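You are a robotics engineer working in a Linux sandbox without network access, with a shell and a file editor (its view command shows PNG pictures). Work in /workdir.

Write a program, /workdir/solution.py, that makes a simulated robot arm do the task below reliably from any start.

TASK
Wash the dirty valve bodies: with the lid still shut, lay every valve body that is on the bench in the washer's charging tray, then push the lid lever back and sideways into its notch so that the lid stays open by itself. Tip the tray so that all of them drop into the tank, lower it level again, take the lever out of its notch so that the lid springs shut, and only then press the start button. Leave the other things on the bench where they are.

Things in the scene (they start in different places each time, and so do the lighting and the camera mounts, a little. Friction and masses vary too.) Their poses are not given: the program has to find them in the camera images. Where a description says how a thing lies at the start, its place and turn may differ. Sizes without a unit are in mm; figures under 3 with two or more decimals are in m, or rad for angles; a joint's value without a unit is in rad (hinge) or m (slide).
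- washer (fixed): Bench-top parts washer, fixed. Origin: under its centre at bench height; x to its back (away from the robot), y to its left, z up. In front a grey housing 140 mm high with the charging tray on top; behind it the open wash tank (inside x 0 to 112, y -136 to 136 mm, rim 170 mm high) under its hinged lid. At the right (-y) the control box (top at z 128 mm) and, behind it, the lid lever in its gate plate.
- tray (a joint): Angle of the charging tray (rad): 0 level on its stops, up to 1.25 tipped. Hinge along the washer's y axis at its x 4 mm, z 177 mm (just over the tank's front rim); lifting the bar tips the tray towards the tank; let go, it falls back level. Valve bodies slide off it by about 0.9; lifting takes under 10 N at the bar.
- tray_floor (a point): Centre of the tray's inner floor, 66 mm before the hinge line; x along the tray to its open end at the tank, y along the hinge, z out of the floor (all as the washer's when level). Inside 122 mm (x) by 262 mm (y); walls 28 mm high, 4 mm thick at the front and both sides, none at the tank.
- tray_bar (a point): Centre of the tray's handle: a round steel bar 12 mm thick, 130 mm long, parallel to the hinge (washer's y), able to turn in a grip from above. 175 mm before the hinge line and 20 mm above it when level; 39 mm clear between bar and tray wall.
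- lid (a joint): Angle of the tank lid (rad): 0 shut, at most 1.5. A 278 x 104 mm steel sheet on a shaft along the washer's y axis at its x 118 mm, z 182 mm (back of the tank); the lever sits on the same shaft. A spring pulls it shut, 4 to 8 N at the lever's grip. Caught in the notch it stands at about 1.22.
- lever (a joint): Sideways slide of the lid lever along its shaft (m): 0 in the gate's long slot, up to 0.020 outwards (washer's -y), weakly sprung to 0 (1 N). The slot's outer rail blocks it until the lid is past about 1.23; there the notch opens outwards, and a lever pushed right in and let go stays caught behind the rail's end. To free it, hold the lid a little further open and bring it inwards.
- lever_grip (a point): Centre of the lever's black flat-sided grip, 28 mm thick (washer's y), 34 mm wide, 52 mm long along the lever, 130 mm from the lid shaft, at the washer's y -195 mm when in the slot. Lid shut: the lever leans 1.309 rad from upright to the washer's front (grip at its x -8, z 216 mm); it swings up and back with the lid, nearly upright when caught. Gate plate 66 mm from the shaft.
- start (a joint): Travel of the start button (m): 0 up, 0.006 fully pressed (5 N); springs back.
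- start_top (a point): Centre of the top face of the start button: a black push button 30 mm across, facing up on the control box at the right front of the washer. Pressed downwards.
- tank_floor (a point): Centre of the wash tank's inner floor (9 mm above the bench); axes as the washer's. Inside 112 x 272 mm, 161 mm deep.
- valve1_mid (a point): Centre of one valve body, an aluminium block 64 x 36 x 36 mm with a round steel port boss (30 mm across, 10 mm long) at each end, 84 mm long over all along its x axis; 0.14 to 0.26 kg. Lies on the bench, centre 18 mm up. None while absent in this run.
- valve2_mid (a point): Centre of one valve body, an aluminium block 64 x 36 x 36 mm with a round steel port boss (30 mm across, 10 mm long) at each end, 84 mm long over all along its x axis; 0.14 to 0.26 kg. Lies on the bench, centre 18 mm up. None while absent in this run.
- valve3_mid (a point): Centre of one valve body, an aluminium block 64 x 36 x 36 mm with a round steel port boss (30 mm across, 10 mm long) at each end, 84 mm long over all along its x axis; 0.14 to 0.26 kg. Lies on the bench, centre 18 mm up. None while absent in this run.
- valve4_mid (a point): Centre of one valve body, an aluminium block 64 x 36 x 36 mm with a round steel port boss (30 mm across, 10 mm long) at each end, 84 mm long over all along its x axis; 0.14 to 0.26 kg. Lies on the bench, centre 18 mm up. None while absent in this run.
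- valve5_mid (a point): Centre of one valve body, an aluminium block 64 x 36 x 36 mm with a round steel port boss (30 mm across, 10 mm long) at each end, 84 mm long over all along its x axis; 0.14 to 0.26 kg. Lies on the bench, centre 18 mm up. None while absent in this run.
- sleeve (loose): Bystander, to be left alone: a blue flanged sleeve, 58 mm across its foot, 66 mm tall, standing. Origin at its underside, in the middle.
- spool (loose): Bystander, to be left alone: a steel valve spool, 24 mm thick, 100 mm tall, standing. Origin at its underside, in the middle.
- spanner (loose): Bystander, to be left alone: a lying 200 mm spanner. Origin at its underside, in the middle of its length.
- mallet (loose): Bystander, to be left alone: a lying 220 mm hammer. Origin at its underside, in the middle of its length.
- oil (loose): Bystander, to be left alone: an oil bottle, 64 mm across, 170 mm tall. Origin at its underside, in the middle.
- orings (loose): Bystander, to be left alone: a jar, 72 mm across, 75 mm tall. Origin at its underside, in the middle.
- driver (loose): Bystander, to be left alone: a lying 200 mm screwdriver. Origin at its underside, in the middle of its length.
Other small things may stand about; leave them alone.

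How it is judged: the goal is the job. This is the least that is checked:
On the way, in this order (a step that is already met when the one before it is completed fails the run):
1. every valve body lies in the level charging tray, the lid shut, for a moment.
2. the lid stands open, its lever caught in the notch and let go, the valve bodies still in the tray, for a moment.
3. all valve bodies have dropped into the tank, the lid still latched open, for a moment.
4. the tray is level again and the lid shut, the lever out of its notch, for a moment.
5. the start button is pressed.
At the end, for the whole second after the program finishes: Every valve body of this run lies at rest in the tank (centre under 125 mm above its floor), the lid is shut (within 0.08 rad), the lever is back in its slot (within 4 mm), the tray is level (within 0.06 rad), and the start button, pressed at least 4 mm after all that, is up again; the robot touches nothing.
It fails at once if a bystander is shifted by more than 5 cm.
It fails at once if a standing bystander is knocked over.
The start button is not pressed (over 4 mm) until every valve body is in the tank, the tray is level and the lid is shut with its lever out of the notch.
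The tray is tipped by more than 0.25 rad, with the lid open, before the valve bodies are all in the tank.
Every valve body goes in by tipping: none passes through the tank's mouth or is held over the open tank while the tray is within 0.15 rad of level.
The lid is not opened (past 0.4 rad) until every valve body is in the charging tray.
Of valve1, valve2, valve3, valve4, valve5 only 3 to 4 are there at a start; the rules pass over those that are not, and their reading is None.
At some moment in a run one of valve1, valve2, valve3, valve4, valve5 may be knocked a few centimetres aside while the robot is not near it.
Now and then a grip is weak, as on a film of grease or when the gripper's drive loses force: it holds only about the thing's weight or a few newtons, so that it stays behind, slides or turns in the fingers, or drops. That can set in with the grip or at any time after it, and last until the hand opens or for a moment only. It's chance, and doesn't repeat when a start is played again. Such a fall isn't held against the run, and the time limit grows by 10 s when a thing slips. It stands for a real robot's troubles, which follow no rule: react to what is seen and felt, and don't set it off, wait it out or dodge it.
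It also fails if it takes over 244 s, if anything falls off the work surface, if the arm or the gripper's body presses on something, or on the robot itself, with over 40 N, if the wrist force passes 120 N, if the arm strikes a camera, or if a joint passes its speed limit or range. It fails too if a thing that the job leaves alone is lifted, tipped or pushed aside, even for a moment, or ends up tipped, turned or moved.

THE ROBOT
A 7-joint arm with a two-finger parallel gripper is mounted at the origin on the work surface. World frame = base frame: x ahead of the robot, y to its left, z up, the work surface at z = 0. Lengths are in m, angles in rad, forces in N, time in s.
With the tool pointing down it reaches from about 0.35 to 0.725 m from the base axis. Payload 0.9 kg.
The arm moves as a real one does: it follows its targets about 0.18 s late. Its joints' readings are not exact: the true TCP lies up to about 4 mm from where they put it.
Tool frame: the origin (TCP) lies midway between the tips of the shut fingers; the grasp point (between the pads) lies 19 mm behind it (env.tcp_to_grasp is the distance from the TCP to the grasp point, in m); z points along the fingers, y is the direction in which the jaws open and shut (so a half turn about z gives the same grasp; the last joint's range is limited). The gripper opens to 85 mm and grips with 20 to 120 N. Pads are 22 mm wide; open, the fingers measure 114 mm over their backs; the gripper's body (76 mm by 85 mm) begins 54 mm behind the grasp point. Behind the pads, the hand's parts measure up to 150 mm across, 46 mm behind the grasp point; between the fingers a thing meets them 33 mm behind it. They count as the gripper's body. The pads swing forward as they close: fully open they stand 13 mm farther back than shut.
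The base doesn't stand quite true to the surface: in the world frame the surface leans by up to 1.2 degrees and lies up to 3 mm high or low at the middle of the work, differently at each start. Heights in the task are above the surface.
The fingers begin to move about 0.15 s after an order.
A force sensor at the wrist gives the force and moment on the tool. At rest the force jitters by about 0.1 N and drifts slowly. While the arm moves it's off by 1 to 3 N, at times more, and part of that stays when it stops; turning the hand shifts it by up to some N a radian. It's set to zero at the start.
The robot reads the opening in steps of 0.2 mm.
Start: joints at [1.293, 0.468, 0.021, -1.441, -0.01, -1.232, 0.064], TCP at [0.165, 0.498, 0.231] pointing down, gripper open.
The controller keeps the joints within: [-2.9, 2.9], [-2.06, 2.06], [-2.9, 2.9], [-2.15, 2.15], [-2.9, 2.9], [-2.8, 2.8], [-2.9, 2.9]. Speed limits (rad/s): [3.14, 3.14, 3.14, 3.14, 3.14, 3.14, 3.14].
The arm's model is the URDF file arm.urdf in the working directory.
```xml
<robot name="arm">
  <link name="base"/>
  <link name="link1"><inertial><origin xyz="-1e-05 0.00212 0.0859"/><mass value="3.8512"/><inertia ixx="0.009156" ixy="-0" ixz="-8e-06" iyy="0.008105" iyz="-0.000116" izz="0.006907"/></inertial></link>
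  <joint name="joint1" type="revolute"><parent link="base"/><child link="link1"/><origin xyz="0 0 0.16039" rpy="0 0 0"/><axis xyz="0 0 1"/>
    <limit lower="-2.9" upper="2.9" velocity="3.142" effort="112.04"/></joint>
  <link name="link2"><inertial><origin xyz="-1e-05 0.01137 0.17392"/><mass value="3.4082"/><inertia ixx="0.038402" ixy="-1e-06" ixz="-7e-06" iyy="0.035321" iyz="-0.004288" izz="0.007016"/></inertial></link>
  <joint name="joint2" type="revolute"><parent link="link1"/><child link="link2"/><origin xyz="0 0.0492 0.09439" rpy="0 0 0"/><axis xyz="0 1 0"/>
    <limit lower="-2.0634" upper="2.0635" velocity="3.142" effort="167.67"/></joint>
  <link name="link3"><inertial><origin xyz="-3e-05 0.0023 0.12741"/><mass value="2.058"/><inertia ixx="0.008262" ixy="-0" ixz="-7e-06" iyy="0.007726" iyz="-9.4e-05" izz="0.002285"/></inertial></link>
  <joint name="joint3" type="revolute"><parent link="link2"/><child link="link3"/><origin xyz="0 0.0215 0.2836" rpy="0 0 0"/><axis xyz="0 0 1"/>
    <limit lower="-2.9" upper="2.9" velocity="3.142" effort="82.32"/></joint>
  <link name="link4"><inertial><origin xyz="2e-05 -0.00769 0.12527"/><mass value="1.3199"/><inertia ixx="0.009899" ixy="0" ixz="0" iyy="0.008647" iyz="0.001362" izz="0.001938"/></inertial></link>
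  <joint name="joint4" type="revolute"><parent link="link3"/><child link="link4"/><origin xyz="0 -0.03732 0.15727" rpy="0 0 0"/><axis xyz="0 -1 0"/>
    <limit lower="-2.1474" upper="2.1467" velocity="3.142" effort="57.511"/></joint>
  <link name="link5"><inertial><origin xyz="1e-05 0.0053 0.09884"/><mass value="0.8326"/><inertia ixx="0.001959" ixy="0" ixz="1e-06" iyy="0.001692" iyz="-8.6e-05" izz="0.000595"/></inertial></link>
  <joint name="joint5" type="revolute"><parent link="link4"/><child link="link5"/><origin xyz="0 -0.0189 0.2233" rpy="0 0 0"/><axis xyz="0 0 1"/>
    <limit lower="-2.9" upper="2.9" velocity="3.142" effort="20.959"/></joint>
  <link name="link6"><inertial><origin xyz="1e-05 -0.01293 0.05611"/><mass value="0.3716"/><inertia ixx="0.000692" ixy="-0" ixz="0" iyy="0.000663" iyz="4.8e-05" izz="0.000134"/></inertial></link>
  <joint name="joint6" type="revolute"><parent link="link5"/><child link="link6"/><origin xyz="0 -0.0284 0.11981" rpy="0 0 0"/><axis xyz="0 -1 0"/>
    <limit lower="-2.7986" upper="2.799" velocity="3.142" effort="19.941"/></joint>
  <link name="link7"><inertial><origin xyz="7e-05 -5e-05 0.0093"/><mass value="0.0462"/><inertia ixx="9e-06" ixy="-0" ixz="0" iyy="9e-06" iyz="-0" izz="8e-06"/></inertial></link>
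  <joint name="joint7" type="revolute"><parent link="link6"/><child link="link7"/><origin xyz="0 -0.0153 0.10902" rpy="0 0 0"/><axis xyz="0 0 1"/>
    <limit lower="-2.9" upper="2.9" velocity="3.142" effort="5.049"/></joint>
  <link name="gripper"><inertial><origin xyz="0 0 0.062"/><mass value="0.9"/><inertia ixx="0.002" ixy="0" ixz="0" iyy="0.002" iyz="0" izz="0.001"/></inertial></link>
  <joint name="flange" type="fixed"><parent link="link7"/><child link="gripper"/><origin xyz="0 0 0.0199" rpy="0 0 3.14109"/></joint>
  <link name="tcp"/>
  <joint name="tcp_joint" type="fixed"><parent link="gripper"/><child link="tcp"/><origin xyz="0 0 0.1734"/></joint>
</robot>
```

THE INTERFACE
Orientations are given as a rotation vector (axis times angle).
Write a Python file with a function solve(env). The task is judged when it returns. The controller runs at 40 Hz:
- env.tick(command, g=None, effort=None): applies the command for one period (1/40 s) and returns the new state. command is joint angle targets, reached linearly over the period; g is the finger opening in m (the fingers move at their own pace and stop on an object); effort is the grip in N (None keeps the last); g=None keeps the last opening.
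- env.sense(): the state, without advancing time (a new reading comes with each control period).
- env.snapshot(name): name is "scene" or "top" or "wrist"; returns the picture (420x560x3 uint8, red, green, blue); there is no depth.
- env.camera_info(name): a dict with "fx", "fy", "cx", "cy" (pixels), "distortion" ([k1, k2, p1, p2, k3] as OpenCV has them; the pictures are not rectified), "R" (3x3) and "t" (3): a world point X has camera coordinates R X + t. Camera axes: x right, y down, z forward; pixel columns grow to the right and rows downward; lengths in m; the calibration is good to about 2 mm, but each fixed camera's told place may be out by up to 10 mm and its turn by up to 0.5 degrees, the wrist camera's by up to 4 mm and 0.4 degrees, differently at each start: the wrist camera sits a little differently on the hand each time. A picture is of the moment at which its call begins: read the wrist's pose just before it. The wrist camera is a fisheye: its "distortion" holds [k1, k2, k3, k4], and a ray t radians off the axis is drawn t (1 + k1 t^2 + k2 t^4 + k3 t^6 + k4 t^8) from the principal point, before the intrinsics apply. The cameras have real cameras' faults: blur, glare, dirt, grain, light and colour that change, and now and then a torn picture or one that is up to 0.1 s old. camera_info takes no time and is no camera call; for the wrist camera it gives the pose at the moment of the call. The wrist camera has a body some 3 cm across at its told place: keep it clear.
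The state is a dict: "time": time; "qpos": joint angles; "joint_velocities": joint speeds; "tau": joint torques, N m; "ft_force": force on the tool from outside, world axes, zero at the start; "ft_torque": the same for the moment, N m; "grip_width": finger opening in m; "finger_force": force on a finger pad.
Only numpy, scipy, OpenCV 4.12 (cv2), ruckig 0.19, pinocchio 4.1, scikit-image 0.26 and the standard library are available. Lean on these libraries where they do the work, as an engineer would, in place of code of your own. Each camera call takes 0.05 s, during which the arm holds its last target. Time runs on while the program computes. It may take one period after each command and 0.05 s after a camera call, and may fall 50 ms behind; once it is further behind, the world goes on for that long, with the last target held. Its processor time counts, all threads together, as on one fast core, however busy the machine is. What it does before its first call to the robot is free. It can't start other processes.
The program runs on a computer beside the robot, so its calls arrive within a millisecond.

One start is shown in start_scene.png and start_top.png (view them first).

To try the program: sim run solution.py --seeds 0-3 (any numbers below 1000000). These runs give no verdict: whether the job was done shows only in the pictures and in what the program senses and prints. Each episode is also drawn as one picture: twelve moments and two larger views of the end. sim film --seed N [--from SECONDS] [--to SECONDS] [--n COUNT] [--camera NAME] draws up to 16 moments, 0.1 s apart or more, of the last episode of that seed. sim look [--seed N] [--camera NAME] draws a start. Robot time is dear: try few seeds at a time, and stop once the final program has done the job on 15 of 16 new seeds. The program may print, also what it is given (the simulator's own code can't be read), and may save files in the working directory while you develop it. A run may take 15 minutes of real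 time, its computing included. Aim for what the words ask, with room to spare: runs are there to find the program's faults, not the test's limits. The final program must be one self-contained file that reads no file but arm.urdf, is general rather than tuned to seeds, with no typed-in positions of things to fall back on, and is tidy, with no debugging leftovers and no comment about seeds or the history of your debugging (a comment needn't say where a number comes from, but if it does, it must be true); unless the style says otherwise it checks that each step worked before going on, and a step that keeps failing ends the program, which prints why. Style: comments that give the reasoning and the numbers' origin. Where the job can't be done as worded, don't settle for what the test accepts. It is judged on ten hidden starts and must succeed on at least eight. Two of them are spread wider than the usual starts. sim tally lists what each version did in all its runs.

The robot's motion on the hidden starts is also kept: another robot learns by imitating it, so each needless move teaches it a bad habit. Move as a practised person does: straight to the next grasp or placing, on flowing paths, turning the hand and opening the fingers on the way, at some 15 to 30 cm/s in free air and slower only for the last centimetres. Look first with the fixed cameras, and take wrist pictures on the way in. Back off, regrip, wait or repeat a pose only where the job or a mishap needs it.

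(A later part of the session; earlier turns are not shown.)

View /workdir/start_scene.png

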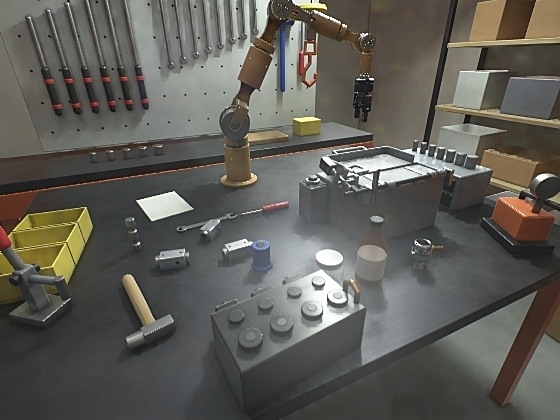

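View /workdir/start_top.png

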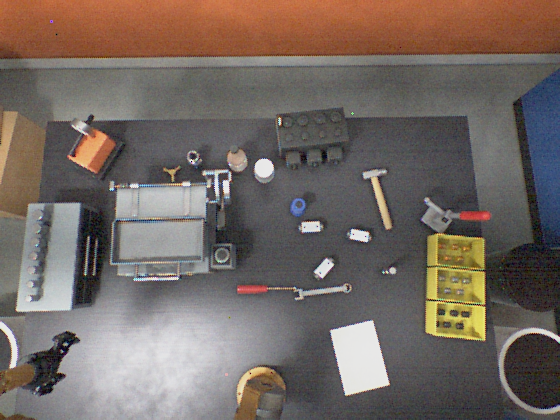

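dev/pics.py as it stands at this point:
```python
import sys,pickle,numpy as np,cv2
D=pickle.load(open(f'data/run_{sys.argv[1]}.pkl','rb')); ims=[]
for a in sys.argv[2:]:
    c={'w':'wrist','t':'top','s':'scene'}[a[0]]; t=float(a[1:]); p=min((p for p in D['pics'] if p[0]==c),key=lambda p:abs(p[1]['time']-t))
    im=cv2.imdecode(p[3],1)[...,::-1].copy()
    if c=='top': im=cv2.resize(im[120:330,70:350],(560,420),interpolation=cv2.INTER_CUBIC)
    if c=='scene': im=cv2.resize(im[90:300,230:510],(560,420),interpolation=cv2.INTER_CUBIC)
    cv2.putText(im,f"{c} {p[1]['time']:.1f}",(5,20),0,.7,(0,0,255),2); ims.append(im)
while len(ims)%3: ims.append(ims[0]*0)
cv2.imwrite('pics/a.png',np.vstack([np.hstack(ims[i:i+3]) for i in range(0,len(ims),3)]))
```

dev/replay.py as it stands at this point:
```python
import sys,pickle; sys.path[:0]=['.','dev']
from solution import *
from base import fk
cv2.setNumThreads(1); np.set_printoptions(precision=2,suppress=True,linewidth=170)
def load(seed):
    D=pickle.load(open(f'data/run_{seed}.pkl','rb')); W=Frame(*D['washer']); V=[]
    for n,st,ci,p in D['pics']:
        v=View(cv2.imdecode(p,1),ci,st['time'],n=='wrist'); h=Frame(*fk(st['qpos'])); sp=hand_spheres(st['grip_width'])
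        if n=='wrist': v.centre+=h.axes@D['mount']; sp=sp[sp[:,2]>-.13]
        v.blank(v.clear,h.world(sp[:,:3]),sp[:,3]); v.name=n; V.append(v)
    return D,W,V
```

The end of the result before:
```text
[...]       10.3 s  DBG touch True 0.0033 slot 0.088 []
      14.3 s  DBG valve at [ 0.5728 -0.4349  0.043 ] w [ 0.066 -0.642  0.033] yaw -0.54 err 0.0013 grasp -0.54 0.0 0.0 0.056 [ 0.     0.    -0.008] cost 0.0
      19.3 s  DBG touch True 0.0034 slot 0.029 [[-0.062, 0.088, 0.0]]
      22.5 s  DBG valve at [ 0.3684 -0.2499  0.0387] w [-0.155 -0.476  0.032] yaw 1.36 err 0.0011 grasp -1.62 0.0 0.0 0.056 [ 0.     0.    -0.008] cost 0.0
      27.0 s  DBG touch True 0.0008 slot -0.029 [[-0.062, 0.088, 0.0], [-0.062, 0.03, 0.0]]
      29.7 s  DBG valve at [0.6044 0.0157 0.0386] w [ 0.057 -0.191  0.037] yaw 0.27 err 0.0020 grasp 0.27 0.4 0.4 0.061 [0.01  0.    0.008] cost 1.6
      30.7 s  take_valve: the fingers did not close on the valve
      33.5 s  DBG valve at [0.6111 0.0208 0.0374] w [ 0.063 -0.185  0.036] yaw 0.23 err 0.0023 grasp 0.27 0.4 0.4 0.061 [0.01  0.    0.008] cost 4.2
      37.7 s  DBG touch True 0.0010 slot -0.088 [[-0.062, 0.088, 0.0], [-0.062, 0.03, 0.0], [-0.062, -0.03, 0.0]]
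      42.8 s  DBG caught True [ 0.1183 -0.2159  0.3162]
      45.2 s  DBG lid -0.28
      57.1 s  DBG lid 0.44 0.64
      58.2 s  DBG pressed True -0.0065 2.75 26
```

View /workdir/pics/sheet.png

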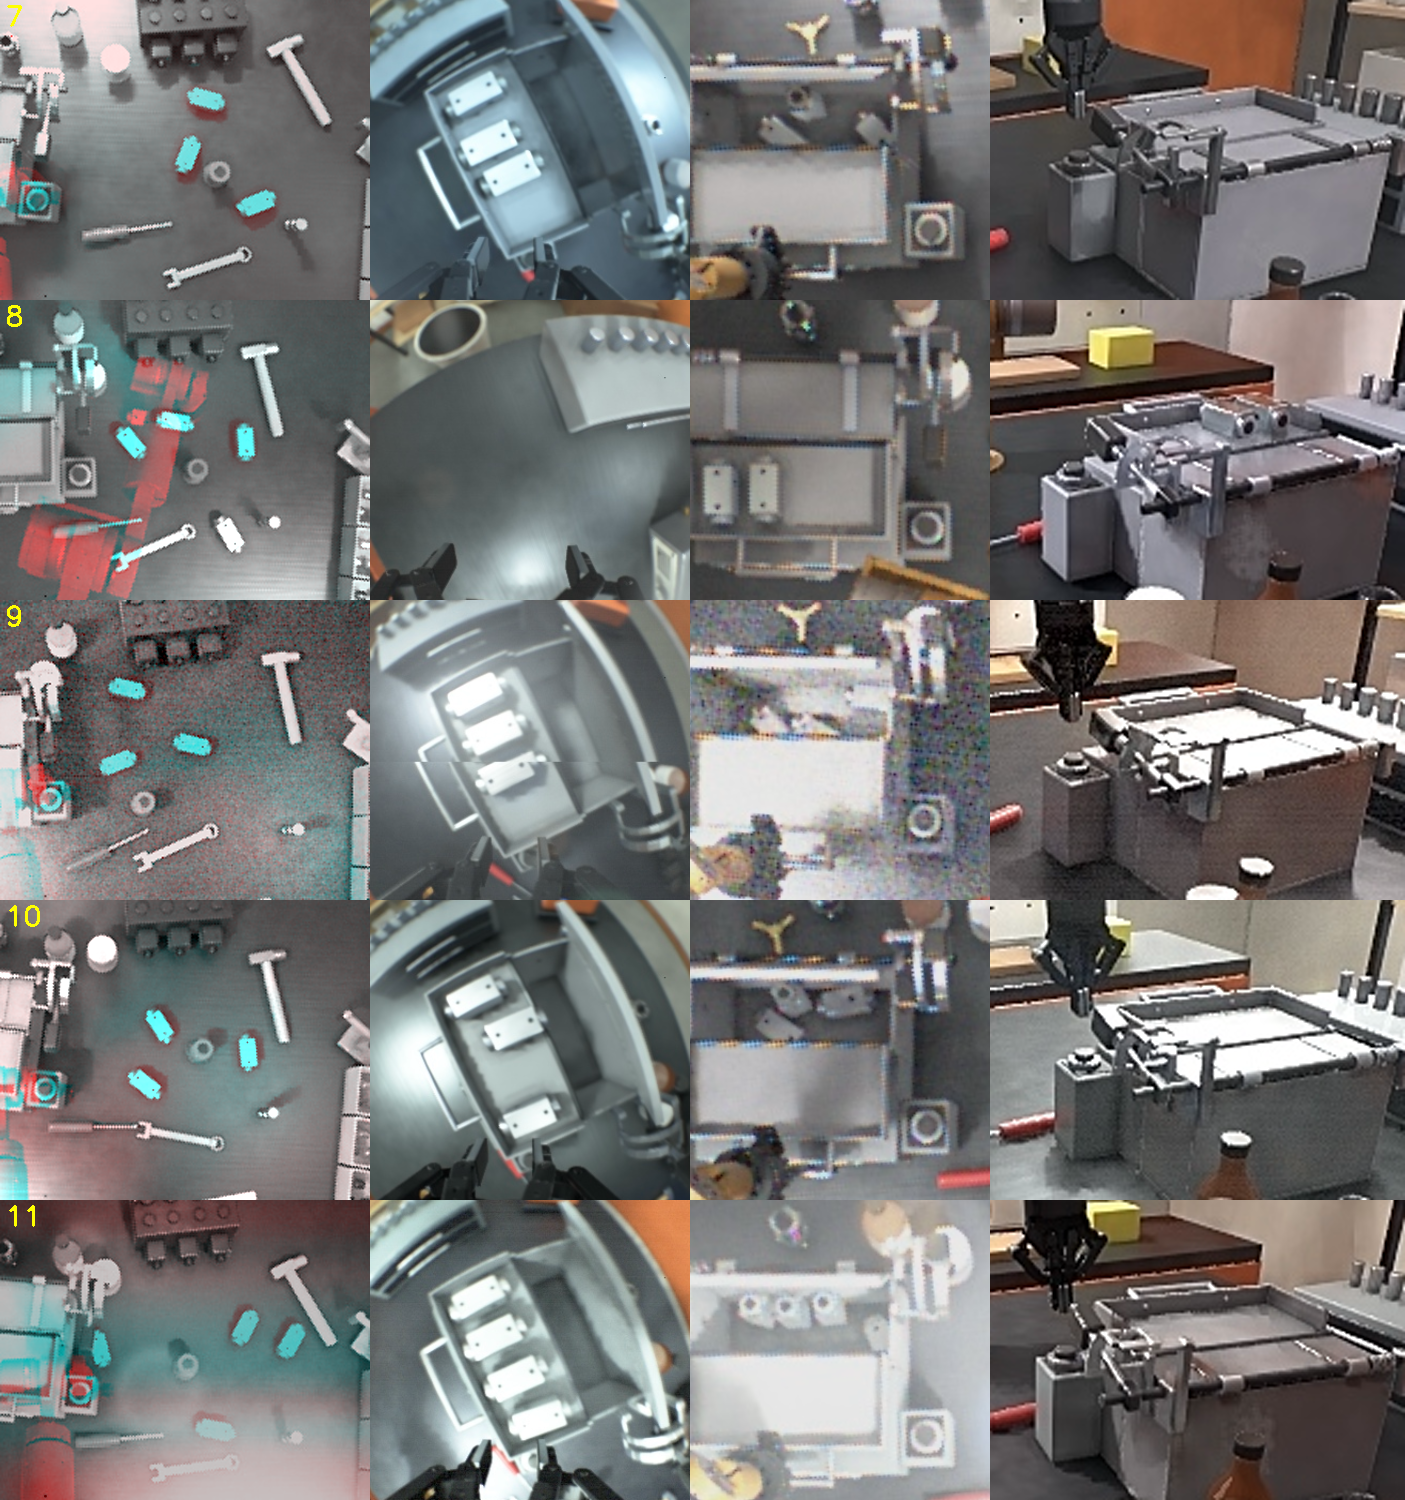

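```bash
cd /workdir; python dev/pics.py 8 w18.9 w19.5 w19.9 w20.3 w20.6 w20.9 w23.5 w24 t99; cat > dev/t17.py <<'E'
from replay import *
D,W,V=load(8); B=Bench(W); O=Obstacles(W,False)
for v in [V[2]]+V[7:]:
    if v.time>25: break
    c=v.clear_of(O); B.look_for_valves(v,c); B.look_for_bystanders(v,c)
    if v.time>16:
        sc,_=valve_scores(v,B.cells); sh=sample(c,v.project(B.cells))
        print(v.name[0],round(v.time,1),[(*(t.top[:2]*1e3).astype(int).tolist(),t.hits,t.belief) for t in B.tracks if t.top[0]>.59],[(*(B.cells[a][:2]*1e3).astype(int).tolist(),int(sc[a]*100),int(sh[a])) for a in peaks(sc,13,.72) if B.cells[a][0]>.58])
for seed,a,b in((7,24.5,28.2),(11,30.2,30.9),(11,34,37.8)):
    D=pickle.load(open(f'data/run_{seed}.pkl','rb')); print(seed,[(round(s['time'],2),round(s['grip_width']*1e3,1),round(s['finger_force'])) for _,_,s,_ in D['log'] if a<s['time']<b][::2 if b-a<1 else 5])
E
python dev/t17.py
```

View /workdir/pics/a.png

```text
w 16.1 [(615, -191, 29, 4), (618, -126, 1, 1)] [(772, 0, 88, 0), (619, -122, 85, 1)]
w 16.2 [(615, -191, 29, 3), (618, -126, 2, 2)] [(772, -23, 87, 0), (619, -122, 85, 1)]
w 16.3 [(615, -191, 29, 2), (618, -126, 3, 3)] [(772, -50, 87, 0), (619, -122, 85, 1)]
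w 16.4 [(615, -191, 29, 1), (618, -125, 4, 4)] [(772, -74, 85, 0), (619, -119, 84, 1)]
w 16.5 [(618, -125, 5, 5)] [(616, -122, 87, 1), (772, -101, 80, 0), (742, -95, 72, 0)]
w 16.6 [(618, -125, 5, 5)] [(775, -128, 78, 0), (742, -122, 73, 0)]
t 16.7 [(618, -125, 6, 5)] [(625, -128, 86, 1), (592, 144, 74, 0)]
s 16.8 [(618, -126, 7, 5)] [(652, -131, 86, 1)]
w 18.0 [(618, -125, 8, 5)] [(619, -119, 78, 1)]
w 18.2 [(618, -124, 9, 5)] [(619, -119, 77, 1)]
w 18.4 [(619, -123, 10, 5)] [(622, -116, 81, 1)]
w 18.6 [(619, -122, 11, 5)] [(619, -113, 82, 1), (793, 51, 73, 0)]
w 18.8 [(619, -122, 11, 5)] [(715, -29, 80, 0), (625, -116, 73, 0), (772, -227, 72, 0)]
w 19.0 [(619, -122, 11, 5)] [(622, -122, 80, 0), (745, -170, 80, 0), (832, -53, 79, 0)]
w 19.2 [(619, -122, 11, 5)] [(736, -125, 83, 0), (619, -122, 82, 0)]
w 19.4 [(619, -123, 12, 5)] [(733, -86, 88, 0), (619, -119, 84, 1), (709, 6, 72, 0)]
w 19.6 [(620, -125, 13, 5)] [(739, -68, 86, 0), (631, -134, 85, 1), (706, 0, 77, 0)]
w 19.8 [(619, -126, 14, 5)] [(619, -122, 84, 1)]
w 20.0 [(619, -127, 15, 5)] [(619, -128, 85, 1), (643, -386, 72, 0)]
w 20.2 [(620, -128, 16, 5)] [(619, -131, 84, 1), (679, -383, 72, 0)]
w 20.4 [(621, -128, 17, 5)] [(622, -128, 81, 1), (811, 51, 76, 1)]
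w 20.6 [(621, -128, 18, 5)] [(622, -125, 82, 1)]
w 20.8 [(621, -127, 19, 5)] [(622, -122, 83, 1)]
w 23.3 [(622, -123, 20, 5)] [(622, -119, 79, 1)]
w 23.5 [(622, -122, 21, 5)] [(622, -119, 78, 1)]
w 23.7 [(622, -122, 22, 5)] [(622, -119, 79, 1)]
w 23.9 [(622, -123, 23, 5)] [(622, -125, 80, 1)]
7 [(24.52, 59.1, 0), (24.65, 49.6, 0), (24.77, 37.8, 57), (24.9, 37.8, 58), (25.02, 37.6, 57), (25.15, 37.6, 57), (25.27, 37.6, 57), (25.4, 37.6, 57), (25.52, 37.6, 57), (25.65, 37.6, 57), (25.77, 37.6, 57), (25.9, 37.6, 57), (26.02, 37.6, 57), (26.15, 37.6, 57), (26.27, 37.6, 57), (26.4, 37.6, 57), (26.52, 37.6, 57), (26.7, 37.6, 57), (26.93, 37.6, 57), (27.2, 37.4, 57), (27.43, 37.1, 57), (27.55, 37.1, 57), (27.68, 37.1, 57), (27.8, 37.1, 57), (27.93, 37.1, 57), (28.05, 37.1, 57), (28.18, 37.1, 70)]
11 [(30.22, 61.2, 0), (30.27, 61.2, 0), (30.32, 61.2, 0), (30.37, 61.2, 0), (30.42, 61.2, 0), (30.47, 55.4, 0), (30.52, 48.1, 10), (30.57, 40.7, 16), (30.62, 33.6, 43), (30.67, 29.9, 50), (30.72, 29.7, 50), (30.77, 29.7, 48), (30.82, 27.4, 50), (30.87, 28.6, 8)]
11 [(34.02, 61.2, 0), (34.14, 61.2, 0), (34.27, 55.4, 0), (34.39, 37.2, 47), (34.64, 36.5, 57), (34.87, 36.5, 57), (35.14, 36.5, 57), (35.37, 36.5, 57), (35.64, 36.5, 57), (35.87, 36.5, 57), (36.14, 36.5, 57), (36.37, 36.5, 57), (36.64, 36.5, 57), (36.82, 36.5, 57), (36.94, 36.5, 57), (37.07, 36.5, 57), (37.19, 36.5, 57), (37.32, 36.5, 57), (37.44, 36.5, 57), (37.57, 36.5, 57), (37.69, 36.5, 58)]
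```

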